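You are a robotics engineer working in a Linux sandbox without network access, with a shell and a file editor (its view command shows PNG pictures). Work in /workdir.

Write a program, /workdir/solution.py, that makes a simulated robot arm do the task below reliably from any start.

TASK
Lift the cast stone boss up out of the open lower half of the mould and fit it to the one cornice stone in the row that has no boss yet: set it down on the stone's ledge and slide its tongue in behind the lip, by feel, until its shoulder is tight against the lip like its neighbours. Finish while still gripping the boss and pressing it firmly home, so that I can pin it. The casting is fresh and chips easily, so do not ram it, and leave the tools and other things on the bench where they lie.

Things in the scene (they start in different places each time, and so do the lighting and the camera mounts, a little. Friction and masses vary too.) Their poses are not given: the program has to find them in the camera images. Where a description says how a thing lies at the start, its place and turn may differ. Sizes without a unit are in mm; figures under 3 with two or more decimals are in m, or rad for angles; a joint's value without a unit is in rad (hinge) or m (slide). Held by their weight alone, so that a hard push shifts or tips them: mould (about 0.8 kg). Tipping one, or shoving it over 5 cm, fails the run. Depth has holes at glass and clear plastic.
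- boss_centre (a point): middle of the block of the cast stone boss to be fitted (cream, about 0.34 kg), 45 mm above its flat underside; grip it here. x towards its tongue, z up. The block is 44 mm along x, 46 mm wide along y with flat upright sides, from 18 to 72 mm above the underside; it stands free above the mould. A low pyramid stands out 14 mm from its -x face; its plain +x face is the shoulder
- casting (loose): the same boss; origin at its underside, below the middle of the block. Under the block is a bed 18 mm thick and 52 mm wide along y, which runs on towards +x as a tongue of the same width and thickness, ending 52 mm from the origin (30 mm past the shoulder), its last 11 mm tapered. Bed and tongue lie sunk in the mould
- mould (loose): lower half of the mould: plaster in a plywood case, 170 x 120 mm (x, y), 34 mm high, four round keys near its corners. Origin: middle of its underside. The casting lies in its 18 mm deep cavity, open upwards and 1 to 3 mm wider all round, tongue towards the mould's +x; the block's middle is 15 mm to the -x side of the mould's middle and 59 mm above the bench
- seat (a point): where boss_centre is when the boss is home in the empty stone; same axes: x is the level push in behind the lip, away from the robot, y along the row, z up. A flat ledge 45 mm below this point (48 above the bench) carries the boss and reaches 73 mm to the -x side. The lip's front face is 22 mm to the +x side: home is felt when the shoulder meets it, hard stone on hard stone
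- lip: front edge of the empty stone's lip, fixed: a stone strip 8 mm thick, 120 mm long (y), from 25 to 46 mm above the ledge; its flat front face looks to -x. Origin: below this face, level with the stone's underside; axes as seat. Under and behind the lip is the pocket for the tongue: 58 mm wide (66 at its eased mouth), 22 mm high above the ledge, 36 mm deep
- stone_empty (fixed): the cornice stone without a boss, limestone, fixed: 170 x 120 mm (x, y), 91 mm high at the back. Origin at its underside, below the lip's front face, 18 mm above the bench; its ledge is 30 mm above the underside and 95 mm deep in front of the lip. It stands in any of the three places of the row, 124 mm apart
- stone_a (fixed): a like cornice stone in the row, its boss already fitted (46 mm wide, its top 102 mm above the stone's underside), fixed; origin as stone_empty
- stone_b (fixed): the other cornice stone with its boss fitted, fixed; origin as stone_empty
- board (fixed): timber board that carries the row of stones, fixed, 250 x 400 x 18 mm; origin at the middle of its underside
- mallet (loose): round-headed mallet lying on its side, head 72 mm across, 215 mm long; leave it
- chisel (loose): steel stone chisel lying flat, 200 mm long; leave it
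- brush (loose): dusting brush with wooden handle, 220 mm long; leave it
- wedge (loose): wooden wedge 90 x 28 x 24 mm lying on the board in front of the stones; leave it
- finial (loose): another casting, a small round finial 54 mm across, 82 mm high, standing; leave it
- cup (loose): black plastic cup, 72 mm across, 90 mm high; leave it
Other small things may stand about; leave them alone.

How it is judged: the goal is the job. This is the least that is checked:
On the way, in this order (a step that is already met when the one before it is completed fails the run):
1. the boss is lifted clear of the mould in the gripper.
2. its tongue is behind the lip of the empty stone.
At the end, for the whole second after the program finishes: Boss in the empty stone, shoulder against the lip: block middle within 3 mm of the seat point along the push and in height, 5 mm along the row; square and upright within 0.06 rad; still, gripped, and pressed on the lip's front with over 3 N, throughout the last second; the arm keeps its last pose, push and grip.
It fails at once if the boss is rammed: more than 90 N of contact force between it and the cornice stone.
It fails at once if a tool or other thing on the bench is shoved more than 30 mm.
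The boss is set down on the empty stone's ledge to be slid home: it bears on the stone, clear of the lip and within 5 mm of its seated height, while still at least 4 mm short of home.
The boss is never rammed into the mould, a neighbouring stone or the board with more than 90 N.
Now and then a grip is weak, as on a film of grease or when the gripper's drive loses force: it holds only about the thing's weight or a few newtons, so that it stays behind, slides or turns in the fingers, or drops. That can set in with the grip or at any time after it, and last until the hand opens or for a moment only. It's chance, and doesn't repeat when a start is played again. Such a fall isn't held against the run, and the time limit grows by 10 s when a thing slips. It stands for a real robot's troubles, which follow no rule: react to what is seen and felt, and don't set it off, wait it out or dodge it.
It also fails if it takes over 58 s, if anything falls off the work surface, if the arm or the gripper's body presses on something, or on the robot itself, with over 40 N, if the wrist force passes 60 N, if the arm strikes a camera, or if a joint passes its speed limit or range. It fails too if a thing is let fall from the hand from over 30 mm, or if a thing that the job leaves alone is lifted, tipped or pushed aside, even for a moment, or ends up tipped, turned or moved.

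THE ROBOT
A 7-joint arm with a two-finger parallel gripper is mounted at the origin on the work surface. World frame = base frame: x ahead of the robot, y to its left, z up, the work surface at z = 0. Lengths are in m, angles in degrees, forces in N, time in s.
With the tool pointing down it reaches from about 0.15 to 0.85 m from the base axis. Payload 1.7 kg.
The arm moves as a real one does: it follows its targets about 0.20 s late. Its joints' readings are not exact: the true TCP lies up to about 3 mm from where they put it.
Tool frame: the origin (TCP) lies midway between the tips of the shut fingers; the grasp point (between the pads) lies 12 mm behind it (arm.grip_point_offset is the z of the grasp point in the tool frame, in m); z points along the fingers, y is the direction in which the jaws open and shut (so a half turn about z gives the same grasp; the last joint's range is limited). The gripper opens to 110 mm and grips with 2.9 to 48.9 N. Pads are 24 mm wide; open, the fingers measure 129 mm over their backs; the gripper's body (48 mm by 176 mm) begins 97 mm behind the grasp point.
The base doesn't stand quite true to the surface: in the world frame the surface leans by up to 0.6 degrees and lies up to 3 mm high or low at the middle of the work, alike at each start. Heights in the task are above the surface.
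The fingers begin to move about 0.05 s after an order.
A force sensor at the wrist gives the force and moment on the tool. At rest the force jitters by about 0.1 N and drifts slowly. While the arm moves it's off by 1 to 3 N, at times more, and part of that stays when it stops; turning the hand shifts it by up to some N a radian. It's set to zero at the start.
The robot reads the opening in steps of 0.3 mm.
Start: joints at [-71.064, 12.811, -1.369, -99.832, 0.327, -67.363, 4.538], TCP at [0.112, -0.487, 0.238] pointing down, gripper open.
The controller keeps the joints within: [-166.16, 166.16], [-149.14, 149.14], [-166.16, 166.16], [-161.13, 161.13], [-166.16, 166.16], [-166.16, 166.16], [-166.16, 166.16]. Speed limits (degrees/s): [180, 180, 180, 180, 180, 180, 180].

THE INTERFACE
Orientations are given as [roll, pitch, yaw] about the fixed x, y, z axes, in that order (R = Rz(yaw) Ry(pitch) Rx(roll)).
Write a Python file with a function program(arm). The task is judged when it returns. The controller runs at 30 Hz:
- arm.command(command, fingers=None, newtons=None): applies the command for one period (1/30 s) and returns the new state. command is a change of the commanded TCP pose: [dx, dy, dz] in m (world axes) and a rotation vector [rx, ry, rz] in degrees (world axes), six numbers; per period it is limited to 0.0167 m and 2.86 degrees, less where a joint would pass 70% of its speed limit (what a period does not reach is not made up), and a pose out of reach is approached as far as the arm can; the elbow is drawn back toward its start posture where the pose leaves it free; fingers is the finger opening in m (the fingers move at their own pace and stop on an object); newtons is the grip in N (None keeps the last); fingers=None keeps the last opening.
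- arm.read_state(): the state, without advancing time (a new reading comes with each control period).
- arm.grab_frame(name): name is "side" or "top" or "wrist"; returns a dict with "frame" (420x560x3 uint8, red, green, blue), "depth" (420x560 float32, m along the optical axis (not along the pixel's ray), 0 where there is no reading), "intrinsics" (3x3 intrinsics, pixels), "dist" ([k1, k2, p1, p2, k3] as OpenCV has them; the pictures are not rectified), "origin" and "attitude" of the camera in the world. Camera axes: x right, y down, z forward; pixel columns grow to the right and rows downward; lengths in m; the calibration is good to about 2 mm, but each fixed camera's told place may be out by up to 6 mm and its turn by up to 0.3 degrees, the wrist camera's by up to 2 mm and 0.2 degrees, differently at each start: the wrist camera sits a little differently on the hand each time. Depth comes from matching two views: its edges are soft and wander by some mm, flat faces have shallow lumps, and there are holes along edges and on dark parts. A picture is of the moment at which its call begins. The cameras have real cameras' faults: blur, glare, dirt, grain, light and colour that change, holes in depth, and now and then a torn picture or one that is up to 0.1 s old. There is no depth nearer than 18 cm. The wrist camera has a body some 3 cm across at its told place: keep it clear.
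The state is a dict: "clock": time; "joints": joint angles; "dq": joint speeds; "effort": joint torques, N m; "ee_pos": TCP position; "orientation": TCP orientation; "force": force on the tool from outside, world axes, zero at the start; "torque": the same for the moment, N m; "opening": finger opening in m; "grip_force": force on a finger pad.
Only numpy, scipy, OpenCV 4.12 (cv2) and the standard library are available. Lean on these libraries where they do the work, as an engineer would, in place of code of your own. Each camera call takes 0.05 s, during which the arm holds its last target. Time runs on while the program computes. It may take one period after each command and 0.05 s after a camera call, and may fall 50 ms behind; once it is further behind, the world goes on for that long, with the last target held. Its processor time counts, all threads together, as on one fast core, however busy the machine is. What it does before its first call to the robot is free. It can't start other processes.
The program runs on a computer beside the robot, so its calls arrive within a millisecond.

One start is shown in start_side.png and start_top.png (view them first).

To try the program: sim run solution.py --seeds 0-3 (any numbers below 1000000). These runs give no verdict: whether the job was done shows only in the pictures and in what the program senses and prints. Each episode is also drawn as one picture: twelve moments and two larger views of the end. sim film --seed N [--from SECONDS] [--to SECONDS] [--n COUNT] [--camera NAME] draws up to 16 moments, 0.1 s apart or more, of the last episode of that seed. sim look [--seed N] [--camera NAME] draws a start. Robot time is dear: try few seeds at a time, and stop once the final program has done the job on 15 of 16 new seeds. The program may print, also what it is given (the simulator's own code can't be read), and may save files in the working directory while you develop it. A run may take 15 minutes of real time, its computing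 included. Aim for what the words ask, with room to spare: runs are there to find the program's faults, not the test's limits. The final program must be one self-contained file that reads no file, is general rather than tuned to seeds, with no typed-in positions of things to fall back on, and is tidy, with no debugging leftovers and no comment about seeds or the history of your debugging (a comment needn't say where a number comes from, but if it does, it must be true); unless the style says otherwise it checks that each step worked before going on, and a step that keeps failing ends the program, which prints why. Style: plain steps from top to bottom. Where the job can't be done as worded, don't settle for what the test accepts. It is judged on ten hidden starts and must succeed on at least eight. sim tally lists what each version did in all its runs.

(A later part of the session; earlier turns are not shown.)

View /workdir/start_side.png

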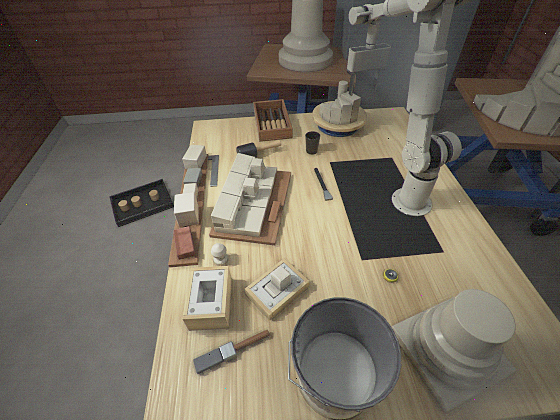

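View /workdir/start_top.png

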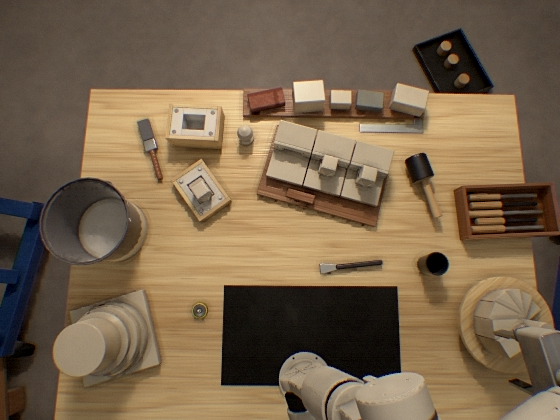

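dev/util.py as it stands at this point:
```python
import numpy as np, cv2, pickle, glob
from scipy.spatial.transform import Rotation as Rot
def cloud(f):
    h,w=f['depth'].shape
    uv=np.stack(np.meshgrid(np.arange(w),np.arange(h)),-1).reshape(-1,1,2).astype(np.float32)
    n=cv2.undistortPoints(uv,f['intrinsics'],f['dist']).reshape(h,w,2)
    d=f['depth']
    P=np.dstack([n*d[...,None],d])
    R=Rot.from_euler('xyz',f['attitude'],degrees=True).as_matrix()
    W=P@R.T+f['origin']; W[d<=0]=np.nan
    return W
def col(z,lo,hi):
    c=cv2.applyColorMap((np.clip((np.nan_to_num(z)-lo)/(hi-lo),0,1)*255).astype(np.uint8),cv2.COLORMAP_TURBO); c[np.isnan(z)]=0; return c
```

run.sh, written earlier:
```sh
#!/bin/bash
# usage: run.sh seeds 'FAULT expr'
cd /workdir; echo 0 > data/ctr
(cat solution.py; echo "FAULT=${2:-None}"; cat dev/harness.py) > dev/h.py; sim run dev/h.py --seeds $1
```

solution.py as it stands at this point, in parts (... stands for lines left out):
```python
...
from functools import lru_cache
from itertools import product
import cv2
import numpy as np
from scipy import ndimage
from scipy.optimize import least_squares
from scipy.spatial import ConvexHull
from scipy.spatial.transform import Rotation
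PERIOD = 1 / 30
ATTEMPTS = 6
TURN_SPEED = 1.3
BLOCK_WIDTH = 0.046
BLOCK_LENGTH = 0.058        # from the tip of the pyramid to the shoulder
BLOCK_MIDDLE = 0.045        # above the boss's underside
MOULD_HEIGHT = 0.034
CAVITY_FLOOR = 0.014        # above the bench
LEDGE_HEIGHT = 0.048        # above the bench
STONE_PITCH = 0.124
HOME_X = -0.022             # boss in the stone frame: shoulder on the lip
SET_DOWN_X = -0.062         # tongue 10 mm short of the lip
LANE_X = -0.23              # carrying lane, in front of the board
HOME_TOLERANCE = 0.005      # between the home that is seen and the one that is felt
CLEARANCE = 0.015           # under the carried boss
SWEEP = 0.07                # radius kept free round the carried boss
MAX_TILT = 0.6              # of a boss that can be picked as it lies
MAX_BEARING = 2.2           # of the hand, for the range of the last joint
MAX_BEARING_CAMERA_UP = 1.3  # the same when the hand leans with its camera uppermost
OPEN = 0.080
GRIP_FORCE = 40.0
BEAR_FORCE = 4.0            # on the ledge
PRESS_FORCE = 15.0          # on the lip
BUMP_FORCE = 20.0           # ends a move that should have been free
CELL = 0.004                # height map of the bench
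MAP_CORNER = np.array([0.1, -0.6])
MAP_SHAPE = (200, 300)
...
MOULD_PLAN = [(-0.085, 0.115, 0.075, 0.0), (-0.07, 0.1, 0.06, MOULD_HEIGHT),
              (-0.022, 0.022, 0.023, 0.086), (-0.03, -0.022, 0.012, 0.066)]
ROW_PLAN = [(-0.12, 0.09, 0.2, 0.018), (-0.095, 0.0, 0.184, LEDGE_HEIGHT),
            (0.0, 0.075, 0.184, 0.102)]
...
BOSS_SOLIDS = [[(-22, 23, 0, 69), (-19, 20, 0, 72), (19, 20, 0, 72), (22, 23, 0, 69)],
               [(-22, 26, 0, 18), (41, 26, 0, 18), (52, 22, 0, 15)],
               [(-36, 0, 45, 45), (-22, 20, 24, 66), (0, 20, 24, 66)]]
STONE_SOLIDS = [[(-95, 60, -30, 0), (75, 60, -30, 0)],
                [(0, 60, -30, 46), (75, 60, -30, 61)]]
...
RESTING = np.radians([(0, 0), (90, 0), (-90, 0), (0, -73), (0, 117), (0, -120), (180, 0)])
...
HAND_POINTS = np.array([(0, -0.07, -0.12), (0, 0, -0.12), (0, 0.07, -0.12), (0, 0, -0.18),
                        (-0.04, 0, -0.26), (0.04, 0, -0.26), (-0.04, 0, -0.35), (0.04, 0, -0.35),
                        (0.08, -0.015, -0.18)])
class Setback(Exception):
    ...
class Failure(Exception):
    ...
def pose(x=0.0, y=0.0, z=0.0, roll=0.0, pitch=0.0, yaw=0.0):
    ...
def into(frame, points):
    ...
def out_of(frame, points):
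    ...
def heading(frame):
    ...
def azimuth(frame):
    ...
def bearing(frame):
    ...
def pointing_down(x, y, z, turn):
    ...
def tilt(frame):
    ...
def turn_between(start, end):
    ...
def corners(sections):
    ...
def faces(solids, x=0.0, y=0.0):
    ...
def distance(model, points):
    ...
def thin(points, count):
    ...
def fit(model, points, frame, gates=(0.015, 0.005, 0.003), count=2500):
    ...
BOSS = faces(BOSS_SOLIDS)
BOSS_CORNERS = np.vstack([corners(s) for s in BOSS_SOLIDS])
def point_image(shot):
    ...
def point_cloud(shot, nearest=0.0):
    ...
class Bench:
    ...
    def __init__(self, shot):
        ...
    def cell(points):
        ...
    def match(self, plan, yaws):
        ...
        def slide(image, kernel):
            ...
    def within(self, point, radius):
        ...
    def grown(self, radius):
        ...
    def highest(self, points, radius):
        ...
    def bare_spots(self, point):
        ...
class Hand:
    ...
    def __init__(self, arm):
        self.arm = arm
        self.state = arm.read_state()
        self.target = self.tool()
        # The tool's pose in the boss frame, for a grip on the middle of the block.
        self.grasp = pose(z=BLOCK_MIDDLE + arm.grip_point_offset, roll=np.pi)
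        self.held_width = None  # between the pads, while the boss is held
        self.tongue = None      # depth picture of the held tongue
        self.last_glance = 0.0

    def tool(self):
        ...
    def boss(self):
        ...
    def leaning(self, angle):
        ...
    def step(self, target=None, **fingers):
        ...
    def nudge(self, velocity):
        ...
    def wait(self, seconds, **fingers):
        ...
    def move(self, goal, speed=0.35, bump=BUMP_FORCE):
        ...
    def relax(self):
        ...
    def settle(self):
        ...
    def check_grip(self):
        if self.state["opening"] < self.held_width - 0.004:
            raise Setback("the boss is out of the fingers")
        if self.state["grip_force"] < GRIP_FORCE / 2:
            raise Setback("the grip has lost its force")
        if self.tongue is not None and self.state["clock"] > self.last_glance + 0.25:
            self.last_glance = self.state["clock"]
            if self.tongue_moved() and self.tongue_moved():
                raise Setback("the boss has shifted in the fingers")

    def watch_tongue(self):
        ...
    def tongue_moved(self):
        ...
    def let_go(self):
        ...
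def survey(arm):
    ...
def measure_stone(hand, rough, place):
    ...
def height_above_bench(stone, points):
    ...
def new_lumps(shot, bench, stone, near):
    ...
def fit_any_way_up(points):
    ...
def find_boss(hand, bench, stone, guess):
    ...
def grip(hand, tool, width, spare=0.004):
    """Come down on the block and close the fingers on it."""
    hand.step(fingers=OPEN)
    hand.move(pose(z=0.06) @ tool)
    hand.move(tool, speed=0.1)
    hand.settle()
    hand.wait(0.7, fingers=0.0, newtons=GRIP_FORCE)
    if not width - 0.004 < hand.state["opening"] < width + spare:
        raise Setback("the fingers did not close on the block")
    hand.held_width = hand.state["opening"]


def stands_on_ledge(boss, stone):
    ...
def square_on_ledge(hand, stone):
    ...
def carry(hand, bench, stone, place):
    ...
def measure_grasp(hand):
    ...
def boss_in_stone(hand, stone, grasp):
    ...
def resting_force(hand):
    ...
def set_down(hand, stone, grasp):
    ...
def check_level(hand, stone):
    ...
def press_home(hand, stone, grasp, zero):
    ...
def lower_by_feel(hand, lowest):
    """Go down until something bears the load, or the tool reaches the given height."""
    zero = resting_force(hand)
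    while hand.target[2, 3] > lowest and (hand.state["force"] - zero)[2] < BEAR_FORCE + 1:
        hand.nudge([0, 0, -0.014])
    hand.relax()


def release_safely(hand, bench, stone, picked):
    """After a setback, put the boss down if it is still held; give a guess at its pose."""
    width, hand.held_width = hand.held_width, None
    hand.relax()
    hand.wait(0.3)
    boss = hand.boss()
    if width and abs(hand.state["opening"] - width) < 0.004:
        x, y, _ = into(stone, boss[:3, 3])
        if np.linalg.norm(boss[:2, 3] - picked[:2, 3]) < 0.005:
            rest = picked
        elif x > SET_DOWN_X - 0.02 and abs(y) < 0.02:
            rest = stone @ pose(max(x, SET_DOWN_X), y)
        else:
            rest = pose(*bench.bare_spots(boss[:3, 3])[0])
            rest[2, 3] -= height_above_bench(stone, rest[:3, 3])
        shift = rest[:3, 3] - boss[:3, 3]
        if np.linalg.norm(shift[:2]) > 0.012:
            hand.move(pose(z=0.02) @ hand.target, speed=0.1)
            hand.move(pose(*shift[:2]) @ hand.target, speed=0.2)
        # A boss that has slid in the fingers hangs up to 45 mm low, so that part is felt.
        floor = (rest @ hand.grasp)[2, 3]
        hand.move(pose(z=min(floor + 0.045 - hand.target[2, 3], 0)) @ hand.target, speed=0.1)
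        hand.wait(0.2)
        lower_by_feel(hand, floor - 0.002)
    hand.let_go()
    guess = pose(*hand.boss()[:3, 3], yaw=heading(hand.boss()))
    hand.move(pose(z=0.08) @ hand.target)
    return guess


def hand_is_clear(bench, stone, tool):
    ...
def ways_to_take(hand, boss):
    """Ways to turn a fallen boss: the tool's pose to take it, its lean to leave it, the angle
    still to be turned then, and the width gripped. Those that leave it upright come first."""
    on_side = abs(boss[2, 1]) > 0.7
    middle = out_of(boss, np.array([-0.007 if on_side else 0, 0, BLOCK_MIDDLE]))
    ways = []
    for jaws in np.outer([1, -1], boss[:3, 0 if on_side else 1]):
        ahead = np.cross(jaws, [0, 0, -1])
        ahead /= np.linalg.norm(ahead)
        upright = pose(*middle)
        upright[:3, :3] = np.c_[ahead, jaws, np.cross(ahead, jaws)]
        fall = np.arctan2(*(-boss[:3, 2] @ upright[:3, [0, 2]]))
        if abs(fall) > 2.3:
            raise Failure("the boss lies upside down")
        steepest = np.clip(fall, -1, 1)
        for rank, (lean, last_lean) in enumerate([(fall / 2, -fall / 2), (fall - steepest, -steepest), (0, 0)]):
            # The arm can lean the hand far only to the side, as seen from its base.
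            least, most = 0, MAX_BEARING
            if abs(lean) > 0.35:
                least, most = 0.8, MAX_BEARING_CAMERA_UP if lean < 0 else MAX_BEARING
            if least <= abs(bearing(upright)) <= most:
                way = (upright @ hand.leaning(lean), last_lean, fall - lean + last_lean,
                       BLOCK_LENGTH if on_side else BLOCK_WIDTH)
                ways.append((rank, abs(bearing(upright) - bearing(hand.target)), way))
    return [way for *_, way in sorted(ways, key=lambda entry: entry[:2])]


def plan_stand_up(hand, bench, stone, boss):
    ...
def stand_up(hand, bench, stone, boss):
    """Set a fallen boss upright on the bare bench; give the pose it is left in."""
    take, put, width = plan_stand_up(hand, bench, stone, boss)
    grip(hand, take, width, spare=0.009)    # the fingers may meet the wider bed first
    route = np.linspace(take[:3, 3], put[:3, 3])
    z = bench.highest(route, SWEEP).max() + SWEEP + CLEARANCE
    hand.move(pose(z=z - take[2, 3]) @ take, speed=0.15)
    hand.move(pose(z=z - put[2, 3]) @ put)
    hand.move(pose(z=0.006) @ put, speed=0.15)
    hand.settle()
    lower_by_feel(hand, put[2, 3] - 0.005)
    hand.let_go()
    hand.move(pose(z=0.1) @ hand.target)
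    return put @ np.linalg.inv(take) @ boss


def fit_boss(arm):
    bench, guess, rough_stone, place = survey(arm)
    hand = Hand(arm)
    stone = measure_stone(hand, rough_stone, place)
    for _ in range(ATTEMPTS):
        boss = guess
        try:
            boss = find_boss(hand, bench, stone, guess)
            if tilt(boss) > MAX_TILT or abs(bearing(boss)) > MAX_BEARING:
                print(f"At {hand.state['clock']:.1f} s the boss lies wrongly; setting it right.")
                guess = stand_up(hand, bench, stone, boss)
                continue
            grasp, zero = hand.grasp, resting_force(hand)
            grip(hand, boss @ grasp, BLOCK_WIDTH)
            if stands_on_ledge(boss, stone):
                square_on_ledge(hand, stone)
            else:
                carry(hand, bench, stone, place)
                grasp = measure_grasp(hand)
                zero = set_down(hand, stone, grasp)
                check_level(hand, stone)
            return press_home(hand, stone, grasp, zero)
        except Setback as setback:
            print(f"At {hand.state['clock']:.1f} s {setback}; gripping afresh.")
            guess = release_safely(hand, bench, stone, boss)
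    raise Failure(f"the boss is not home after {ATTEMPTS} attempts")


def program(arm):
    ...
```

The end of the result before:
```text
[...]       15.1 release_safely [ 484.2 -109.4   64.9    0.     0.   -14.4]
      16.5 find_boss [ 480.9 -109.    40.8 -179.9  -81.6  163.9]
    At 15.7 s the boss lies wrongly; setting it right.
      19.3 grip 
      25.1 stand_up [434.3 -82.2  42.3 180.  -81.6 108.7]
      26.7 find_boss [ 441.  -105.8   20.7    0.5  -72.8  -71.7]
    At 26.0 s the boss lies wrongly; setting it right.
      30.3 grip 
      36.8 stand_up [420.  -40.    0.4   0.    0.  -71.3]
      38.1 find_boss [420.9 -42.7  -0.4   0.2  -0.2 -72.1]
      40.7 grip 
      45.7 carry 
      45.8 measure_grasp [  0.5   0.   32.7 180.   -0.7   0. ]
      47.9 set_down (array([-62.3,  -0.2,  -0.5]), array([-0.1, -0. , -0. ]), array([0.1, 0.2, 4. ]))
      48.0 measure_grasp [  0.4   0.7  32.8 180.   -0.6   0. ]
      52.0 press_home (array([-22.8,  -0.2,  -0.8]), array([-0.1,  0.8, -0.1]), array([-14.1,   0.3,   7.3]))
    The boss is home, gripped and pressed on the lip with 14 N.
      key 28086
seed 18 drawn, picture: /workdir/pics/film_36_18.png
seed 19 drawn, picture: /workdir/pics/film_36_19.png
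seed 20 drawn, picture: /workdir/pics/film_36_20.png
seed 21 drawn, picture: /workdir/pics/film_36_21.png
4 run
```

```bash
cd /workdir; sed -i 's/MAX_BEARING_CAMERA_UP if lean < 0/MAX_BEARING_CAMERA_UP if lean > 0/' solution.py
dev/run.sh 20-22 "dict(name='drop at board',phase='carry',kind='drop',dur=.4,gap=.056,when=lambda t,p:abs(p[1])<.02 and p[0]>-.15)" | grep -v measure_; sim film --seed 21 --n 12 --camera top
```

View /workdir/pics/film_36_19.png

```text
seed 20: ran (45.61 s, 1.31 s of it while the program computed)
  peaks (forces smoothed over 0.04 s; joint_speed as a share of its limit): {'wrist_N': 15.03, 'joint_speed': 0.7}
  printed:
      0.7 survey 
      5.5 find_boss [411.4 269.9  13.7  -0.   -0.2   9.5]
      8.2 grip 
      INJECT 12.7 [-147.6    0.2   49. ]
    At 13.1 s the boss has shifted in the fingers; gripping afresh.
      14.7 release_safely [ 504.2 -168.    65.     0.     0.    -2. ]
      17.1 find_boss [ 408.9 -148.7   51.  -179.6  -61.3 -147.3]
    At 17.1 s the boss lies wrongly; setting it right.
      22.1 grip 
      29.1 stand_up [ 244.  -168.    -0.1    0.     0.    31.3]
      30.7 find_boss [ 241.5 -168.7   -1.4   -0.1   -0.2   31.7]
      33.3 grip 
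      37.8 carry 
      40.0 set_down (array([-62.2,   0.2,  -0.1]), array([0., 0., 0.]), array([-1.1,  0.5,  4.1]))
      44.3 press_home (array([-22.2,   0.1,  -0.1]), array([0.1, 0.9, 0. ]), array([-13.7,   0.6,   6.7]))
    The boss is home, gripped and pressed on the lip with 14 N.
      key 25371
seed 21: ran (53.56 s, 1.93 s of it while the program computed)
  peaks (forces smoothed over 0.04 s; joint_speed as a share of its limit): {'wrist_N': 15.62, 'joint_speed': 0.67}
  printed:
      0.6 survey 
      5.9 find_boss [412.  374.2  13.4  -0.2  -0.3  -4.4]
      8.5 grip 
      INJECT 13.4 [-137.8    0.4   49.1]
    At 13.7 s the boss has shifted in the fingers; gripping afresh.
      15.3 release_safely [ 535.9 -122.8   65.3    0.     0.   -14.3]
      16.7 find_boss [ 488.8 -111.1   42.4 -179.7  -78.4  164.4]
    At 16.0 s the boss lies wrongly; setting it right.
      19.6 grip 
      25.5 stand_up [434.1 -81.8  44.4 180.  -78.4 108.7]
      27.0 find_boss [ 442.2 -107.3   20.8   -0.1  -72.9  -71. ]
    At 26.3 s the boss lies wrongly; setting it right.
      30.6 grip 
      37.1 stand_up [420.  -40.    0.4  -0.   -0.  -71.3]
      38.4 find_boss [421.  -42.7  -0.4   0.2  -0.3 -71.7]
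      41.0 grip 
      46.0 carry 
      48.2 set_down (array([-62.2,  -0.2,  -0.6]), array([-0.1, -0. , -0. ]), array([-0.4, -0.1,  4.1]))
      52.3 press_home (array([-22.8,  -0.1,  -0.8]), array([-0.1,  0.8, -0.1]), array([-14. ,   0.4,   7.8]))
    The boss is home, gripped and pressed on the lip with 14 N.
      key 28086
seed 22: ran (62.53 s, 1.92 s of it while the program computed)
  peaks (forces smoothed over 0.04 s; joint_speed as a share of its limit): {'wrist_N': 16.68, 'joint_speed': 0.68}
  printed:
      0.6 survey 
      6.0 find_boss [434.5 377.6  13.3   0.1  -0.3 -25.2]
      8.6 grip 
      INJECT 14.2 [-149.5   -0.7   49. ]
    At 14.4 s the boss has shifted in the fingers; gripping afresh.
      16.1 release_safely [ 511.8 -269.2   64.5    0.     0.     1.7]
      18.4 find_boss [ 450.  -340.5   26.1   93.6    0.3 -119.5]
    At 18.4 s the boss lies wrongly; setting it right.
      21.4 grip 
    At 21.4 s the grip has lost its force; gripping afresh.
      24.4 release_safely [ 405.5 -328.3    0.9    0.     0.   -29.4]
      25.7 find_boss [ 441.4 -352.5   25.8   93.6    0.3 -119.7]
    At 25.1 s the boss lies wrongly; setting it right.
      28.2 grip 
      33.7 stand_up [ 368.3 -301.7   26.6   93.6   -0.   -68. ]
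      34.5 find_boss [ 369.  -302.7   25.5   93.6    0.   -68.8]
    At 34.5 s the boss lies wrongly; setting it right.
      38.2 grip 
      44.7 stand_up [ 326.6 -318.5   -0.5    0.     0.   -68. ]
      46.9 find_boss [ 325.5 -319.8   -1.8    0.3   -0.2  -69. ]
      49.5 grip 
      54.8 carry 
      57.0 set_down (array([-62.1,   0.1,  -0.7]), array([0., 0., 0.]), array([-1.1,  0.5,  4. ]))
      61.2 press_home (array([-22.4,   0.1,  -0.8]), array([ 0.1,  0.8, -0.2]), array([-14. ,   2.5,   6.4]))
    The boss is home, gripped and pressed on the lip with 14 N.
      key 24986
seed 20 drawn, picture: /workdir/pics/film_39_20.png
seed 21 drawn, picture: /workdir/pics/film_39_21.png
seed 22 drawn, picture: /workdir/pics/film_39_22.png
3 run
picture: /workdir/pics/part_4_21.png
```

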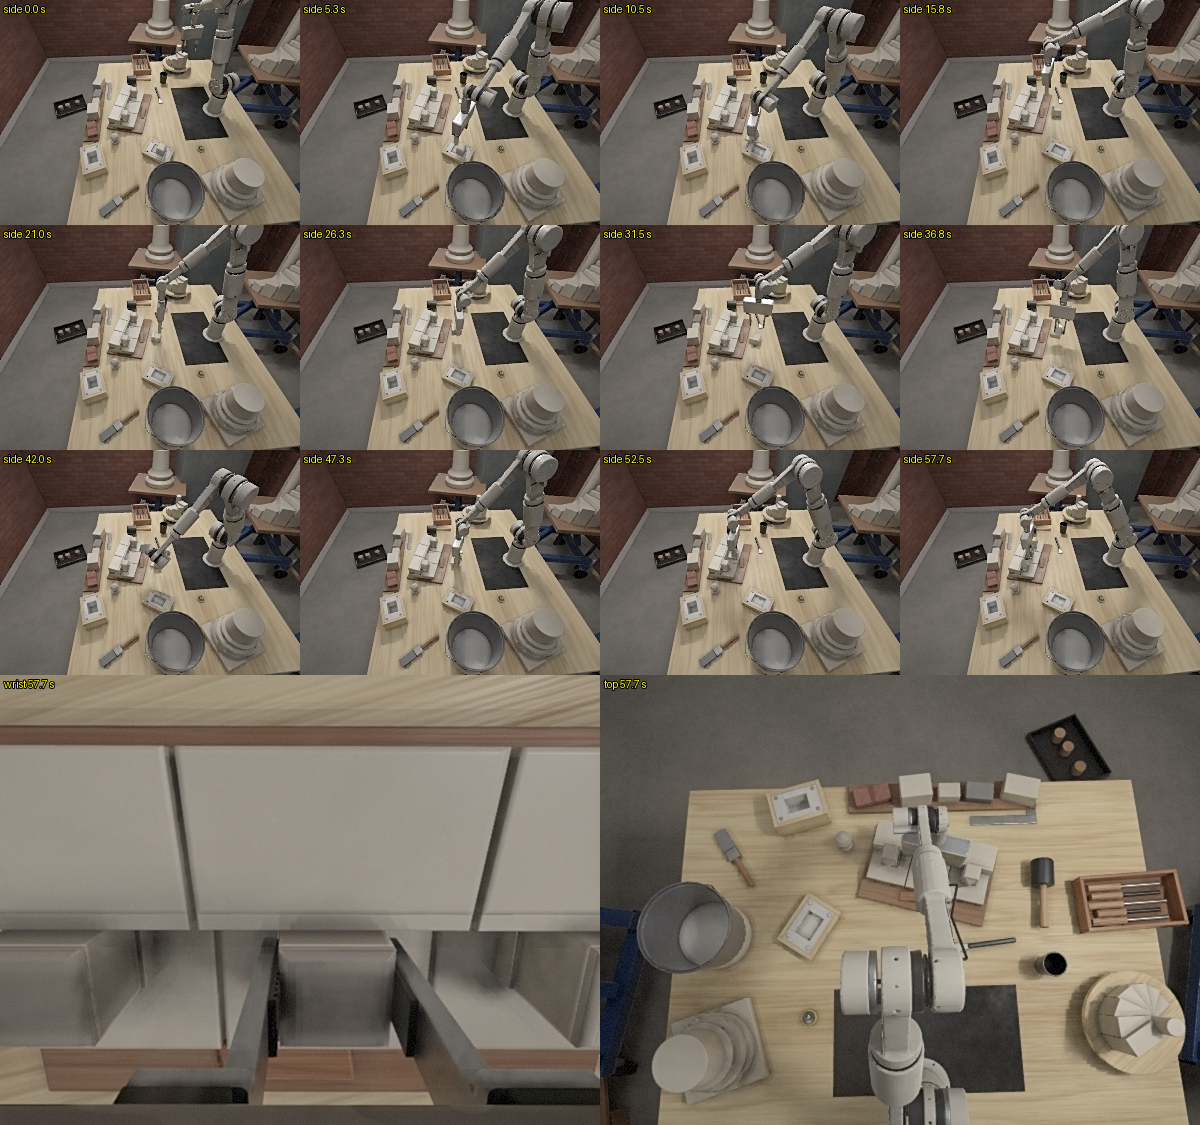

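```bash
cd /workdir; cat > dev/v8.py <<'E'
from util import *
for fn in glob.glob('data/run_*'):
    L=pickle.load(open(fn,'rb'))['log']; m=(abs(L[:,7]-.046)<.0005); m&=np.roll(m,4)&np.roll(m,-3)
    print(fn,np.percentile(L[m,8],[0,1,5,50,100]).round(1))
E
python3 dev/v8.py; cat > dev/edit5.py <<'E'
s=open('solution.py').read()
def rep(a,b):
    global s
    assert s.count(a)==1,a
    s=s.replace(a,b)
def between(a,b,new):
    global s
    i=s.index(a); j=s.index(b,i); s=s[:i]+new+s[j:]
rep('''        self.tongue = None      #''','''        self.gripped_at = None  # tool pose of the last grip
        self.tongue = None      #''')
rep('''    hand.held_width = hand.state["opening"]
''','''    hand.held_width, hand.gripped_at = hand.state["opening"], tool
''')
between('def release_safely','    hand.let_go()','''def put_down(hand, bench, stone):
    """Lower a doubtfully held boss where it was taken from, on the ledge, or on the bare bench."""
    here = hand.target[:3, 3]
    x, y, _ = into(stone, here)
    if np.linalg.norm(here[:2] - hand.gripped_at[:2, 3]) < 0.005:
        rest = hand.gripped_at[:3, 3]
    elif x > SET_DOWN_X - 0.02 and abs(y) < 0.02:
        rest = (stone @ pose(max(x, SET_DOWN_X), y) @ hand.grasp)[:3, 3]
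    else:
        rest = np.append(bench.bare_spots(here)[0], 0)
        rest[2] = hand.grasp[2, 3] - height_above_bench(stone, rest)
    if np.linalg.norm((rest - here)[:2]) > 0.012:
        hand.move(pose(z=0.02) @ hand.target, speed=0.1)
        hand.move(pose(*(rest - here)[:2]) @ hand.target, speed=0.2)
    # A boss that has slid in the fingers hangs up to 45 mm low, so that part is felt.
    hand.move(pose(z=min(rest[2] + 0.045 - hand.target[2, 3], 0)) @ hand.target, speed=0.1)
    hand.wait(0.2)
    lower_by_feel(hand, rest[2] - 0.002)


def release_safely(hand, bench, stone):
    """After a setback, put the boss down if it is still held; give a guess at its pose."""
    width, hand.held_width = hand.held_width, None
    hand.relax()
    hand.wait(0.3)
    if width and abs(hand.state["opening"] - width) < 0.004:
        put_down(hand, bench, stone)
''')
rep("        boss = guess\n","")
rep("release_safely(hand, bench, stone, boss)","release_safely(hand, bench, stone)")
rep("GRIP_FORCE / 2","0.85 * GRIP_FORCE")
open('solution.py','w').write(s)
E
python3 dev/edit5.py; awk 'length>100{print FILENAME": "FNR": "length}' solution.py; sed -n '1,400p' solution.py
```

```bash
cd /workdir; sed -n '401,$p' solution.py
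```

```text
data/run_25848.pkl [40. 40. 40. 40. 40.]
data/run_28406.pkl [34.4 39.9 39.9 40.  40. ]
data/run_25109.pkl [10.5 10.5 10.5 40.  40. ]
data/run_27140.pkl [40. 40. 40. 40. 40.]
data/run_25371.pkl [39.9 39.9 39.9 40.  40. ]
data/run_26597.pkl [39.7 39.8 39.8 40.  40. ]
data/run_27875.pkl [39.9 39.9 39.9 39.9 40. ]
data/run_26318.pkl [39.8 39.8 39.8 39.9 40. ]
data/run_28086.pkl [39.8 39.8 39.8 40.  40. ]
data/run_24182.pkl [39.9 39.9 39.9 40.  40. ]
data/run_25893.pkl [40. 40. 40. 40. 40.]
data/run_28437.pkl [39.9 39.9 39.9 40.  40. ]
data/run_27635.pkl [40. 40. 40. 40. 40.]
data/run_25058.pkl [40. 40. 40. 40. 40.]
data/run_24986.pkl [39.9 39.9 39.9 39.9 40. ]
data/run_26951.pkl [39.8 39.8 39.8 39.9 40. ]
data/run_23971.pkl [39.9 39.9 40.  40.  40. ]
data/run_25459.pkl [40. 40. 40. 40. 40.]
data/run_28562.pkl [39.9 39.9 39.9 39.9 40. ]
solution.py: 303: 103
solution.py: 372: 101
solution.py: 556: 104
solution.py: 629: 112
solution.py: 654: 109
solution.py: 655: 107
solution.py: 657: 101
"""Lift the cast boss out of its mould and slide it home in the empty cornice stone.

The top camera finds the mould and the row roughly. Solid models fitted to the wrist
camera's depth then give the poses of the stone and the boss. Setting down and sliding
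home are done by feel. If the boss slips, it is put down, found again and gripped afresh.

Poses are 4x4 matrices; units are m, rad, N and s unless marked otherwise.
Boss frame: origin on the underside below the middle of the block, x towards the tongue.
Stone frame: origin on the ledge below the middle of the lip's front, x along the push.
"""
from functools import lru_cache
from itertools import product

import cv2
import numpy as np
from scipy import ndimage
from scipy.optimize import least_squares
from scipy.spatial import ConvexHull
from scipy.spatial.transform import Rotation

PERIOD = 1 / 30
ATTEMPTS = 6
TURN_SPEED = 1.3

BLOCK_WIDTH = 0.046
BLOCK_LENGTH = 0.058        # from the tip of the pyramid to the shoulder
BLOCK_MIDDLE = 0.045        # above the boss's underside
MOULD_HEIGHT = 0.034
CAVITY_FLOOR = 0.014        # above the bench
LEDGE_HEIGHT = 0.048        # above the bench
STONE_PITCH = 0.124

HOME_X = -0.022             # boss in the stone frame: shoulder on the lip
SET_DOWN_X = -0.062         # tongue 10 mm short of the lip
LANE_X = -0.23              # carrying lane, in front of the board
HOME_TOLERANCE = 0.005      # between the home that is seen and the one that is felt
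CLEARANCE = 0.015           # under the carried boss
SWEEP = 0.07                # radius kept free round the carried boss

MAX_TILT = 0.6              # of a boss that can be picked as it lies
MAX_BEARING = 2.2           # of the hand, for the range of the last joint
MAX_BEARING_CAMERA_UP = 1.3  # the same when the hand leans with its camera uppermost

OPEN = 0.080
GRIP_FORCE = 40.0
BEAR_FORCE = 4.0            # on the ledge
PRESS_FORCE = 15.0          # on the lip
BUMP_FORCE = 20.0           # ends a move that should have been free

CELL = 0.004                # height map of the bench
MAP_CORNER = np.array([0.1, -0.6])
MAP_SHAPE = (200, 300)

# Plan views as (x from, x to, half width, height above the bench), later over earlier.
MOULD_PLAN = [(-0.085, 0.115, 0.075, 0.0), (-0.07, 0.1, 0.06, MOULD_HEIGHT),
              (-0.022, 0.022, 0.023, 0.086), (-0.03, -0.022, 0.012, 0.066)]
ROW_PLAN = [(-0.12, 0.09, 0.2, 0.018), (-0.095, 0.0, 0.184, LEDGE_HEIGHT),
            (0.0, 0.075, 0.184, 0.102)]

# Convex solids as cross sections (x, half width, z from, z to), in mm.
BOSS_SOLIDS = [[(-22, 23, 0, 69), (-19, 20, 0, 72), (19, 20, 0, 72), (22, 23, 0, 69)],
               [(-22, 26, 0, 18), (41, 26, 0, 18), (52, 22, 0, 15)],
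               [(-36, 0, 45, 45), (-22, 20, 24, 66), (0, 20, 24, 66)]]
STONE_SOLIDS = [[(-95, 60, -30, 0), (75, 60, -30, 0)],
                [(0, 60, -30, 46), (75, 60, -30, 61)]]

# Roll and pitch of the boss at rest: upright, on either side, back, nose, pyramid, top.
RESTING = np.radians([(0, 0), (90, 0), (-90, 0), (0, -73), (0, 117), (0, -120), (180, 0)])

# Points in the tool frame that stand for the gripper's body, the wrist and the camera.
HAND_POINTS = np.array([(0, -0.07, -0.12), (0, 0, -0.12), (0, 0.07, -0.12), (0, 0, -0.18),
                        (-0.04, 0, -0.26), (0.04, 0, -0.26), (-0.04, 0, -0.35), (0.04, 0, -0.35),
                        (0.08, -0.015, -0.18)])


class Setback(Exception):
    """A step did not work, but a fresh grip may mend it."""


class Failure(Exception):
    """The job cannot go on."""


# ---------------------------------------------------------------- geometry

def pose(x=0.0, y=0.0, z=0.0, roll=0.0, pitch=0.0, yaw=0.0):
    result = np.eye(4)
    result[:3, :3] = Rotation.from_euler("xyz", [roll, pitch, yaw]).as_matrix()
    result[:3, 3] = x, y, z
    return result


def into(frame, points):
    return (points - frame[:3, 3]) @ frame[:3, :3]


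def out_of(frame, points):
    return points @ frame[:3, :3].T + frame[:3, 3]


def heading(frame):
    return np.arctan2(frame[1, 0], frame[0, 0])


def azimuth(frame):
    return np.arctan2(frame[1, 3], frame[0, 3])


def bearing(frame):
    """Heading, counted from the direction that points away from the robot."""
    return (heading(frame) - azimuth(frame) + np.pi) % (2 * np.pi) - np.pi


def pointing_down(x, y, z, turn):
    """A tool pose that points straight down, with the given bearing."""
    return pose(x, y, z, roll=np.pi, yaw=np.arctan2(y, x) + turn)


def tilt(frame):
    return np.arccos(np.clip(frame[2, 2], -1, 1))


def turn_between(start, end):
    """Rotation vector, in world axes, from one pose to another."""
    return Rotation.from_matrix(end[:3, :3] @ start[:3, :3].T).as_rotvec()


def corners(sections):
    return np.array([(x, side * half, z) for x, half, *heights in sections
                     for side in (-1, 1) for z in heights]) / 1000


def faces(solids, x=0.0, y=0.0):
    """A model: the face planes of each convex solid."""
    return [np.unique(ConvexHull(corners(s) + [x, y, 0]).equations.round(6), axis=0)
            for s in solids]


def distance(model, points):
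    """Signed distance of points from a model's surface."""
    return np.min([(f[:, :3] @ points.T + f[:, 3:]).max(axis=0) for f in model], axis=0)


def thin(points, count):
    return points[::len(points) // count + 1]


def fit(model, points, frame, gates=(0.015, 0.005, 0.003), count=2500):
    """Refine a model's pose on the points near it; also give the share that lie on it."""
    points = thin(points, count)
    for gate in gates:
        near = into(frame, points)
        near = near[np.abs(distance(model, near)) < gate]
        if len(near) < 30:
            return frame, 0.0
        best = least_squares(lambda q: distance(model, into(pose(*q), near)), np.zeros(6),
                             loss="cauchy", f_scale=gate / 3, x_scale=[1, 1, 1, 20, 20, 20],
                             max_nfev=15, ftol=1e-3)
        frame = frame @ pose(*best.x)
    return frame, np.mean(np.abs(distance(model, into(frame, points))) < 0.002)


BOSS = faces(BOSS_SOLIDS)
BOSS_CORNERS = np.vstack([corners(s) for s in BOSS_SOLIDS])


# ---------------------------------------------------------------- cameras

def point_image(shot):
    """World point of every pixel; NaN where there is no depth."""
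    depth = np.where(shot["depth"] > 0, shot["depth"], np.nan)[..., None]
    pixels = np.indices(depth.shape[:2], np.float32)[::-1].reshape(2, -1).T.copy()
    rays = cv2.undistortPoints(pixels[:, None], shot["intrinsics"], shot["dist"])
    local = np.dstack([rays.reshape(*depth.shape[:2], 2) * depth, depth])
    return out_of(pose(*shot["origin"], *np.radians(shot["attitude"])), local)


def point_cloud(shot, nearest=0.0):
    return point_image(shot)[shot["depth"] > nearest]


class Bench:
    """Heights above the bench, as the top camera sees them."""

    def __init__(self, shot):
        points = point_cloud(shot)
        cells = self.cell(points)
        inside = ((cells > 0) & (cells < np.subtract(MAP_SHAPE, 1))).all(axis=1)
        keep = inside & (points[:, 2] > -0.03) & (points[:, 2] < 0.35)    # not the floor or the arm
        points, cells = points[keep], cells[keep]
        terms = np.c_[points[:, :2], np.ones(len(points))]
        plane = np.zeros(3)
        for band in (0.02, 0.008, 0.004):
            flat = np.abs(points[:, 2] - terms @ plane) < band
            plane = np.linalg.lstsq(terms[flat], points[flat, 2], rcond=None)[0]
        heights = np.full(MAP_SHAPE, -1.0)
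        np.maximum.at(heights, tuple(cells.T), points[:, 2] - terms @ plane)
        self.seen = heights > -1
        self.heights = np.maximum(heights, 0).astype(np.float32)
        self.xy = np.moveaxis(np.indices(MAP_SHAPE), 0, -1) * CELL + MAP_CORNER

    @staticmethod
    def cell(points):
        cells = np.rint((points[:, :2] - MAP_CORNER) / CELL).astype(int)
        return np.clip(cells, 0, np.subtract(MAP_SHAPE, 1))

    def match(self, plan, yaws):
        """Pose on the bench at which a plan view fits best, and its rms height error."""
        reach = int(max(np.hypot(max(-x0, x1), half) for x0, x1, half, _ in plan) / CELL)
        u, v = np.mgrid[-reach:reach + 1, -reach:reach + 1] * CELL
        seen = self.seen.astype(np.float32)
        heights = np.minimum(self.heights, 0.15)

        def slide(image, kernel):
            return cv2.filter2D(image, -1, kernel, borderType=cv2.BORDER_CONSTANT)

        best, least = None, np.inf
        for yaw in yaws:
            x, y = u * np.cos(yaw) + v * np.sin(yaw), v * np.cos(yaw) - u * np.sin(yaw)
            shape, mask = np.zeros((2, *u.shape), np.float32)
            for x0, x1, half, height in plan:
                part = (x >= x0) & (x <= x1) & (np.abs(y) <= half)
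                shape[part], mask[part] = height, 1
            cover = slide(seen, mask)
            error = slide(heights ** 2, mask) - 2 * slide(heights, shape) + slide(seen, shape ** 2)
            error = np.where(cover > 0.7 * mask.sum(), error / np.maximum(cover, 1), np.inf)
            at = np.unravel_index(error.argmin(), MAP_SHAPE)
            if error[at] < least:
                best, least = pose(*self.xy[at], yaw=yaw), error[at]
        return best, np.sqrt(least)

    def within(self, point, radius):
        return np.linalg.norm(self.xy - point[:2], axis=2) < radius

    @lru_cache
    def grown(self, radius):
        size = 2 * round(radius / CELL) + 1
        disc = cv2.getStructuringElement(cv2.MORPH_ELLIPSE, (size, size))
        return cv2.dilate(cv2.medianBlur(self.heights, 3), disc)

    def highest(self, points, radius):
        """Height of the tallest thing within a radius of each point."""
        return self.grown(radius)[tuple(self.cell(points).T)]

    def bare_spots(self, point):
        """Places within easy reach with room for the boss on the bare bench, nearest first."""
        spots = self.xy[::4, ::4][self.seen[::4, ::4]]
        reach = np.linalg.norm(spots, axis=1)
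        spots = spots[(self.highest(spots, SWEEP) < 0.007) & (reach > 0.27) & (reach < 0.65)]
        if len(spots) == 0:
            raise Failure("there is no room to put the boss down")
        return spots[np.linalg.norm(spots - point[:2], axis=1).argsort()]


# ---------------------------------------------------------------- the arm

class Hand:
    """Moves the tool, and keeps watch on the boss while it is held."""

    def __init__(self, arm):
        self.arm = arm
        self.state = arm.read_state()
        self.target = self.tool()
        # The tool's pose in the boss frame, for a grip on the middle of the block.
        self.grasp = pose(z=BLOCK_MIDDLE + arm.grip_point_offset, roll=np.pi)
        self.held_width = None  # between the pads, while the boss is held
        self.gripped_at = None  # tool pose of the last grip
        self.tongue = None      # depth picture of the held tongue
        self.last_glance = 0.0

    def tool(self):
        return pose(*self.state["ee_pos"], *np.radians(self.state["orientation"]))

    def boss(self):
        """Where the boss is if it sits in the fingers as intended."""
        return self.tool() @ np.linalg.inv(self.grasp)

    def leaning(self, angle):
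        """The tool's pose, from an upright one at the grasp point, when leaning about the jaws."""
        return pose(pitch=angle) @ pose(z=-self.arm.grip_point_offset)

    def step(self, target=None, **fingers):
        target = self.target if target is None else target
        command = np.r_[target[:3, 3] - self.target[:3, 3],
                        np.degrees(turn_between(self.target, target))]
        self.state = self.arm.command(command, **fingers)
        self.target = target
        if self.held_width:
            self.check_grip()

    def nudge(self, velocity):
        self.step(pose(*np.multiply(velocity, PERIOD)) @ self.target)

    def wait(self, seconds, **fingers):
        for _ in range(round(seconds / PERIOD)):
            self.step(**fingers)

    def move(self, goal, speed=0.35, bump=BUMP_FORCE):
        """Go in a straight line, easing in and out; stop at a bump."""
        if abs(bearing(goal) - bearing(self.target)) > 2.5:
            # Turn by way of the front, for the last joint cannot pass the back.
            halfway = (self.target[:3, 3] + goal[:3, 3]) / 2
            self.move(pointing_down(*halfway, (bearing(goal) + bearing(self.target)) / 2), speed, bump)
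        start, force = self.target, np.linalg.norm(self.state["force"])
        shift, turn = goal[:3, 3] - start[:3, 3], turn_between(start, goal)
        cruise = max(np.linalg.norm(shift) / speed, np.linalg.norm(turn) / TURN_SPEED, 0.12)
        periods = int(np.ceil(cruise / PERIOD))
        profile = np.convolve(np.ones(periods), np.ones(min(periods, 12)))
        for share in np.cumsum(profile) / profile.sum():
            target = pose(*(start[:3, 3] + share * shift))
            target[:3, :3] = Rotation.from_rotvec(share * turn).as_matrix() @ start[:3, :3]
            self.step(target)
            if np.linalg.norm(self.state["force"]) > force + bump:
                raise Setback("the hand bumped into something")

    def relax(self):
        """Take the target back to where the tool is, so that it stops pushing."""
        self.move(self.tool(), bump=np.inf)

    def settle(self):
        """Let the arm catch up; make up any shortfall and check that it has arrived."""
        goal = self.target
        for reach, turn in ((0.003, 0.008), (0.005, 0.03)):
            self.wait(0.4)
            if (np.linalg.norm(self.state["ee_pos"] - goal[:3, 3]) < reach
                    and np.linalg.norm(turn_between(self.tool(), goal)) < turn):
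                return
            self.target = self.tool()
            self.move(goal, speed=0.05)
        self.target = self.tool()
        raise Setback("the arm did not reach its pose")

    def check_grip(self):
        if self.state["opening"] < self.held_width - 0.004:
            raise Setback("the boss is out of the fingers")
        if self.state["grip_force"] < 0.85 * GRIP_FORCE:
            raise Setback("the grip has lost its force")
        if self.tongue is not None and self.state["clock"] > self.last_glance + 0.25:
            self.last_glance = self.state["clock"]
            if self.tongue_moved() and self.tongue_moved():
                raise Setback("the boss has shifted in the fingers")

    def watch_tongue(self):
        shot = self.arm.grab_frame("wrist")
        x, y, z = np.moveaxis(into(self.boss(), point_image(shot)), 2, 0)
        on_tongue = (np.abs(x - 0.038) < 0.01) & (np.abs(y) < 0.018) & (np.abs(z - 0.018) < 0.006)
        if on_tongue.sum() < 100:
            raise Setback("the tongue is not where it should be in the hand")
        self.tongue = np.where(on_tongue, shot["depth"], 0)

    def tongue_moved(self):
        depth = self.arm.grab_frame("wrist")["depth"]
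        both = (self.tongue > 0) & (depth > 0)
        return both.sum() < 30 or np.median(np.abs(depth - self.tongue)[both]) > 0.003

    def let_go(self):
        self.held_width = self.tongue = None
        self.wait(0.6, fingers=OPEN)


# ---------------------------------------------------------------- the steps

def survey(arm):
    """Map the bench; give rough poses of the boss and the empty stone, and its place in the row."""
    for _ in range(3):
        bench = Bench(arm.grab_frame("top"))
        mould, mould_error = bench.match(MOULD_PLAN, np.radians(np.arange(-180, 180, 8)))
        row, row_error = bench.match(ROW_PLAN, np.radians(np.arange(-60, 61, 4)))
        if mould_error > 0.014 or row_error > 0.03:
            continue
        stones = [row @ pose(y=(i - 1) * STONE_PITCH, z=LEDGE_HEIGHT) for i in range(3)]
        seats = [bench.within((stone @ pose(HOME_X))[:3, 3], 0.015) & bench.seen for stone in stones]
        empty = [i for i in range(3) if np.median(bench.heights[seats[i]]) < LEDGE_HEIGHT + 0.03]
        if len(empty) == 1:
            # The map is to show only what stays put, so the boss is taken off it.
            under_boss = bench.within(mould[:3, 3], 0.05)
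            bench.heights[under_boss] = np.minimum(bench.heights[under_boss], MOULD_HEIGHT)
            return bench, mould @ pose(z=CAVITY_FLOOR), stones[empty[0]], empty[0]
    raise Failure("cannot see the mould with its boss and a row with one empty stone")


def measure_stone(hand, rough, place):
    """Look at the lip from in front and fit the whole row to the picture."""
    row = []
    for i in range(3):
        y = (i - place) * STONE_PITCH
        row += faces(STONE_SOLIDS, y=y) + (faces(BOSS_SOLIDS, HOME_X, y) if i != place else [])
    hand.move(pose(z=0.05) @ hand.target)
    hand.move(rough @ pose(-0.07, 0, 0.14, roll=np.pi, pitch=-0.3))
    hand.settle()
    for _ in range(3):
        points = point_cloud(hand.arm.grab_frame("wrist"), nearest=0.2)
        region = (np.abs(into(rough, points) - [-0.01, 0, 0.035]) < [0.09, 0.17, 0.045]).all(axis=1)
        stone, share = fit(row, points[region], rough, count=5000)
        if share > 0.8 and tilt(stone) < 0.03:
            return stone
    raise Failure("cannot measure the empty stone")


def height_above_bench(stone, points):
```

```text
    return into(stone, points)[..., 2] + LEDGE_HEIGHT


def new_lumps(shot, bench, stone, near):
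    """Point clouds of boss-sized things that are not on the map of the bench, nearest first."""
    points = point_cloud(shot, nearest=0.2)
    points = points[np.linalg.norm(points[:, :2] - near[:2], axis=1) < 0.3]
    points = points[height_above_bench(stone, points) > bench.highest(points, 0.012) + 0.008]
    cells = tuple(bench.cell(points).T)
    filled = np.zeros(MAP_SHAPE, int)
    np.add.at(filled, cells, 1)
    labels = ndimage.label(filled > 2)[0]
    areas = np.bincount(labels.ravel()) * CELL ** 2
    lumps = [points[labels[cells] == i] for i in np.flatnonzero((areas > 0.0012) & (areas < 0.009))]
    return sorted(lumps, key=lambda lump: np.linalg.norm(lump[:, :2].mean(axis=0) - near[:2]))


def fit_any_way_up(points):
    """Try the boss in each way it can rest, at all headings, and refine the best fits."""
    trials = []
    for (roll, pitch), yaw in product(RESTING, np.radians(np.arange(0, 360, 45))):
        start = pose(roll=roll, pitch=pitch, yaw=yaw)
        turned = out_of(start, BOSS_CORNERS)
        start[:2, 3] = points[:, :2].mean(axis=0) - turned[:, :2].mean(axis=0)
        start[2, 3] = np.percentile(points[:, 2], 99) - turned[:, 2].max()
        trials.append(fit(BOSS, points, start, gates=(0.025, 0.008), count=250))
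    trials.sort(key=lambda trial: -trial[1])
    return max((fit(BOSS, points, start) for start, _ in trials[:4]), key=lambda trial: trial[1])


def find_boss(hand, bench, stone, guess):
    """Look down on the place where the boss should be and measure how it lies."""
    spot = guess[:3, 3]
    turn = np.clip(bearing(guess if tilt(guess) < MAX_TILT else hand.target), -1.5, 1.5)
    for height in (0.15, 0.2, 0.25, 0.15):
        hand.move(pointing_down(*spot + [0, 0, height], turn) @ pose(-0.02))
        hand.settle()
        for lump in new_lumps(hand.arm.grab_frame("wrist"), bench, stone, spot)[:2]:
            boss, share = fit(BOSS, lump, guess)
            if share < 0.9:
                boss, share = fit_any_way_up(lump)
            if share < 0.85 or height_above_bench(stone, out_of(boss, BOSS_CORNERS)).min() < -0.006:
                continue
            if np.linalg.norm(boss[:2, 3] - spot[:2]) > 0.06:
                # Seen off to one side: look again from right above it.
                guess, spot = boss, boss[:3, 3]
                break
            if tilt(boss) < 0.03:
                boss[:3, :3] = (stone @ pose(yaw=heading(boss) - heading(stone)))[:3, :3]
            return boss
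    raise Failure("cannot find the boss")


def grip(hand, tool, width, spare=0.004):
    """Come down on the block and close the fingers on it."""
    hand.step(fingers=OPEN)
    hand.move(pose(z=0.06) @ tool)
    hand.move(tool, speed=0.1)
    hand.settle()
    hand.wait(0.7, fingers=0.0, newtons=GRIP_FORCE)
    if not width - 0.004 < hand.state["opening"] < width + spare:
        raise Setback("the fingers did not close on the block")
    hand.held_width, hand.gripped_at = hand.state["opening"], tool


def stands_on_ledge(boss, stone):
    """Whether the boss is already on the ledge and in line with the pocket."""
    x, y, z = into(stone, boss[:3, 3])
    return (x > SET_DOWN_X - 0.015 and abs(y) < 0.008 and abs(z) < 0.005
            and np.linalg.norm(turn_between(stone, boss)) < 0.1)


def square_on_ledge(hand, stone):
    x, _, z = into(stone, hand.boss()[:3, 3])
    hand.move(stone @ pose(x, 0, z) @ hand.grasp, speed=0.02)


def carry(hand, bench, stone, place):
    """Lift the boss and take it, low, along the front of the row and in over the ledge."""
    hand.watch_tongue()
    start = into(stone, hand.boss()[:3, 3])
    row_middle = (1 - place) * STONE_PITCH
    lane_start = np.clip(start[1], row_middle - 0.25, row_middle + 0.25)
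    corner, front = np.array([[LANE_X, lane_start, 0], [LANE_X, 0, 0]])
    route = np.vstack([np.linspace(start, corner), np.linspace(corner, front)])
    tallest = bench.highest(out_of(stone, route), SWEEP).max() - LEDGE_HEIGHT
    z = max(tallest, start[2] + 0.02, 0) + CLEARANCE
    hand.move(pose(z=z - start[2]) @ hand.target, speed=0.1)
    hand.wait(0.1)
    for x, y, _ in (corner, front):
        hand.move(stone @ pose(x, y, z) @ hand.grasp, speed=0.3)
    hand.move(stone @ pose(SET_DOWN_X, 0, CLEARANCE) @ hand.grasp, speed=0.25)
    hand.settle()


def measure_grasp(hand):
    """The tool's pose in the boss frame, from a picture of the held tongue and shoulder."""
    for _ in range(3):
        points = into(hand.boss(), point_cloud(hand.arm.grab_frame("wrist")))
        region = (np.abs(points - [0.037, 0, 0.03]) < [0.021, 0.029, 0.025]).all(axis=1)
        seen, share = fit(BOSS, points[region], pose(), gates=(0.008, 0.003))
        if share > 0.8 and tilt(seen) < 0.07 and np.linalg.norm(seen[:3, 3]) < 0.006:
            # The flat pads leave the boss free to turn about y only.
            pitch = Rotation.from_matrix(seen[:3, :3]).as_euler("xyz")[1]
            return np.linalg.inv(pose(*seen[:3, 3], pitch=pitch)) @ hand.grasp
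    raise Setback("the boss does not sit true in the fingers")


def boss_in_stone(hand, stone, grasp):
    return into(stone, (hand.tool() @ np.linalg.inv(grasp))[:3, 3])


def resting_force(hand):
    readings = []
    for _ in range(5):
        hand.step()
        readings.append(hand.state["force"])
    return np.mean(readings, axis=0)


def set_down(hand, stone, grasp):
    """Lower the boss until the ledge bears it; give the force reading when hanging free."""
    hand.move(stone @ pose(SET_DOWN_X, 0, 0.004) @ grasp, speed=0.04)
    hand.wait(0.2)
    hand.tongue = None
    zero = resting_force(hand)
    for _ in range(round(3 / PERIOD)):
        hand.nudge(-0.005 * stone[:3, 2])
        height = boss_in_stone(hand, stone, grasp)[2]
        support = (hand.state["force"] - zero) @ stone[:3, 2]
        if support > BEAR_FORCE and abs(height) < 0.003:
            return zero
        if support > BUMP_FORCE or height < -0.004:
            break
    raise Setback("the ledge was not felt where it should be")


def check_level(hand, stone):
    boss = hand.tool() @ np.linalg.inv(measure_grasp(hand))
    if np.linalg.norm(turn_between(stone, boss)) > 0.035:
        raise Setback("the boss does not stand square on the ledge")


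def press_home(hand, stone, grasp, zero):
    """Slide the boss along the ledge, giving way sideways, until it presses on the lip."""
    axes = stone[:3, :3]
    ledge = boss_in_stone(hand, stone, grasp)[2]
    steady = 0.0
    for _ in range(round(8 / PERIOD)):
        x, _, z = boss_in_stone(hand, stone, grasp)
        back, side, up = (hand.state["force"] - zero) @ axes * [-1, 1, 1]
        if x > HOME_X + HOME_TOLERANCE:
            raise Setback("the fingers slid along the boss")
        if x < HOME_X - HOME_TOLERANCE and back > PRESS_FORCE:
            raise Setback("the tongue jammed short of home")
        steady = steady + PERIOD if abs(back - PRESS_FORCE) < 2 and x > HOME_X - HOME_TOLERANCE else 0.0
        if steady > 0.6:
            return back
        # The arm gives about 0.5 mm per N along the push, so the last part is a slow squeeze.
        forward = 0.02 if x < HOME_X - 0.012 and back < PRESS_FORCE / 2 else 0.008
        if x > HOME_X - HOME_TOLERANCE:
            forward = np.clip(0.001 * (PRESS_FORCE - back), -forward, forward)
        rise = np.clip(0.0003 * (up - BEAR_FORCE), -0.003, 0.003 if z < ledge + 0.001 else 0)
        hand.nudge(axes @ [forward, np.clip(0.0003 * side, -0.003, 0.003), rise])
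    raise Setback("the boss did not come to press steadily on the lip")


def lower_by_feel(hand, lowest):
    """Go down until something bears the load, or the tool reaches the given height."""
    zero = resting_force(hand)
    while hand.target[2, 3] > lowest and (hand.state["force"] - zero)[2] < BEAR_FORCE + 1:
        hand.nudge([0, 0, -0.014])
    hand.relax()


def put_down(hand, bench, stone):
    """Lower a doubtfully held boss where it was taken from, on the ledge, or on the bare bench."""
    here = hand.target[:3, 3]
    x, y, _ = into(stone, here)
    if np.linalg.norm(here[:2] - hand.gripped_at[:2, 3]) < 0.005:
        rest = hand.gripped_at[:3, 3]
    elif x > SET_DOWN_X - 0.02 and abs(y) < 0.02:
        rest = (stone @ pose(max(x, SET_DOWN_X), y) @ hand.grasp)[:3, 3]
    else:
        rest = np.append(bench.bare_spots(here)[0], 0)
        rest[2] = hand.grasp[2, 3] - height_above_bench(stone, rest)
    if np.linalg.norm((rest - here)[:2]) > 0.012:
        hand.move(pose(z=0.02) @ hand.target, speed=0.1)
        hand.move(pose(*(rest - here)[:2]) @ hand.target, speed=0.2)
    # A boss that has slid in the fingers hangs up to 45 mm low, so that part is felt.
    hand.move(pose(z=min(rest[2] + 0.045 - hand.target[2, 3], 0)) @ hand.target, speed=0.1)
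    hand.wait(0.2)
    lower_by_feel(hand, rest[2] - 0.002)


def release_safely(hand, bench, stone):
    """After a setback, put the boss down if it is still held; give a guess at its pose."""
    width, hand.held_width = hand.held_width, None
    hand.relax()
    hand.wait(0.3)
    if width and abs(hand.state["opening"] - width) < 0.004:
        put_down(hand, bench, stone)
    hand.let_go()
    guess = pose(*hand.boss()[:3, 3], yaw=heading(hand.boss()))
    hand.move(pose(z=0.08) @ hand.target)
    return guess


def hand_is_clear(bench, stone, tool):
    points = out_of(tool, HAND_POINTS)
    return (height_above_bench(stone, points) > bench.highest(points, 0.04) + 0.035).all()


def ways_to_take(hand, boss):
    """Ways to turn a fallen boss: the tool's pose to take it, its lean to leave it, the angle
    still to be turned then, and the width gripped. Those that leave it upright come first."""
    on_side = abs(boss[2, 1]) > 0.7
    middle = out_of(boss, np.array([-0.007 if on_side else 0, 0, BLOCK_MIDDLE]))
    ways = []
    for jaws in np.outer([1, -1], boss[:3, 0 if on_side else 1]):
        ahead = np.cross(jaws, [0, 0, -1])
        ahead /= np.linalg.norm(ahead)
        upright = pose(*middle)
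        upright[:3, :3] = np.c_[ahead, jaws, np.cross(ahead, jaws)]
        fall = np.arctan2(*(-boss[:3, 2] @ upright[:3, [0, 2]]))
        if abs(fall) > 2.3:
            raise Failure("the boss lies upside down")
        steepest = np.clip(fall, -1, 1)
        for rank, (lean, last_lean) in enumerate([(fall / 2, -fall / 2), (fall - steepest, -steepest), (0, 0)]):
            # The arm can lean the hand far only to the side, as seen from its base.
            least, most = 0, MAX_BEARING
            if abs(lean) > 0.35:
                least, most = 0.8, MAX_BEARING_CAMERA_UP if lean > 0 else MAX_BEARING
            if least <= abs(bearing(upright)) <= most:
                way = (upright @ hand.leaning(lean), last_lean, fall - lean + last_lean,
                       BLOCK_LENGTH if on_side else BLOCK_WIDTH)
                ways.append((rank, abs(bearing(upright) - bearing(hand.target)), way))
    return [way for *_, way in sorted(ways, key=lambda entry: entry[:2])]


def plan_stand_up(hand, bench, stone, boss):
    """Tool poses to take a fallen boss and to put it down, and the width gripped.

    The hand leans one way to take the boss and the other way to leave it upright. Where there
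    is no room for that, the boss is only moved and turned to lie well for another go.
    """
    for take, lean, still_to_turn, width in ways_to_take(hand, boss):
        if not hand_is_clear(bench, stone, take):
            continue
        held = np.linalg.inv(take) @ boss
        sideways = np.copysign(1.15, bearing(take))
        for spot, turn in product(bench.bare_spots(take[:3, 3]), (sideways, -sideways)):
            level = pointing_down(*spot, 0, turn)
            lowest = height_above_bench(stone, out_of(level @ hand.leaning(lean) @ held, BOSS_CORNERS)).min()
            put, next_take = (pose(z=-lowest) @ level @ hand.leaning(a) for a in (lean, still_to_turn / 2))
            if (abs(bearing(put @ held)) < MAX_BEARING - 0.1
                    and hand_is_clear(bench, stone, put) and hand_is_clear(bench, stone, next_take)):
                return take, put, width
    raise Failure("the boss lies where the hand cannot stand it up")


def stand_up(hand, bench, stone, boss):
    """Set a fallen boss upright on the bare bench; give the pose it is left in."""
    take, put, width = plan_stand_up(hand, bench, stone, boss)
    grip(hand, take, width, spare=0.009)    # the fingers may meet the wider bed first
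    route = np.linspace(take[:3, 3], put[:3, 3])
    z = bench.highest(route, SWEEP).max() + SWEEP + CLEARANCE
    hand.move(pose(z=z - take[2, 3]) @ take, speed=0.15)
    hand.move(pose(z=z - put[2, 3]) @ put)
    hand.move(pose(z=0.006) @ put, speed=0.15)
    hand.settle()
    lower_by_feel(hand, put[2, 3] - 0.005)
    hand.let_go()
    hand.move(pose(z=0.1) @ hand.target)
    return put @ np.linalg.inv(take) @ boss


def fit_boss(arm):
    bench, guess, rough_stone, place = survey(arm)
    hand = Hand(arm)
    stone = measure_stone(hand, rough_stone, place)
    for _ in range(ATTEMPTS):
        try:
            boss = find_boss(hand, bench, stone, guess)
            if tilt(boss) > MAX_TILT or abs(bearing(boss)) > MAX_BEARING:
                print(f"At {hand.state['clock']:.1f} s the boss lies wrongly; setting it right.")
                guess = stand_up(hand, bench, stone, boss)
                continue
            grasp, zero = hand.grasp, resting_force(hand)
            grip(hand, boss @ grasp, BLOCK_WIDTH)
            if stands_on_ledge(boss, stone):
                square_on_ledge(hand, stone)
            else:
                carry(hand, bench, stone, place)
                grasp = measure_grasp(hand)
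                zero = set_down(hand, stone, grasp)
                check_level(hand, stone)
            return press_home(hand, stone, grasp, zero)
        except Setback as setback:
            print(f"At {hand.state['clock']:.1f} s {setback}; gripping afresh.")
            guess = release_safely(hand, bench, stone)
    raise Failure(f"the boss is not home after {ATTEMPTS} attempts")


def program(arm):
    try:
        push = fit_boss(arm)
    except (Failure, Setback) as reason:
        print(f"Stopped: {reason}.")
    else:
        print(f"The boss is home, gripped and pressed on the lip with {push:.0f} N.")
```

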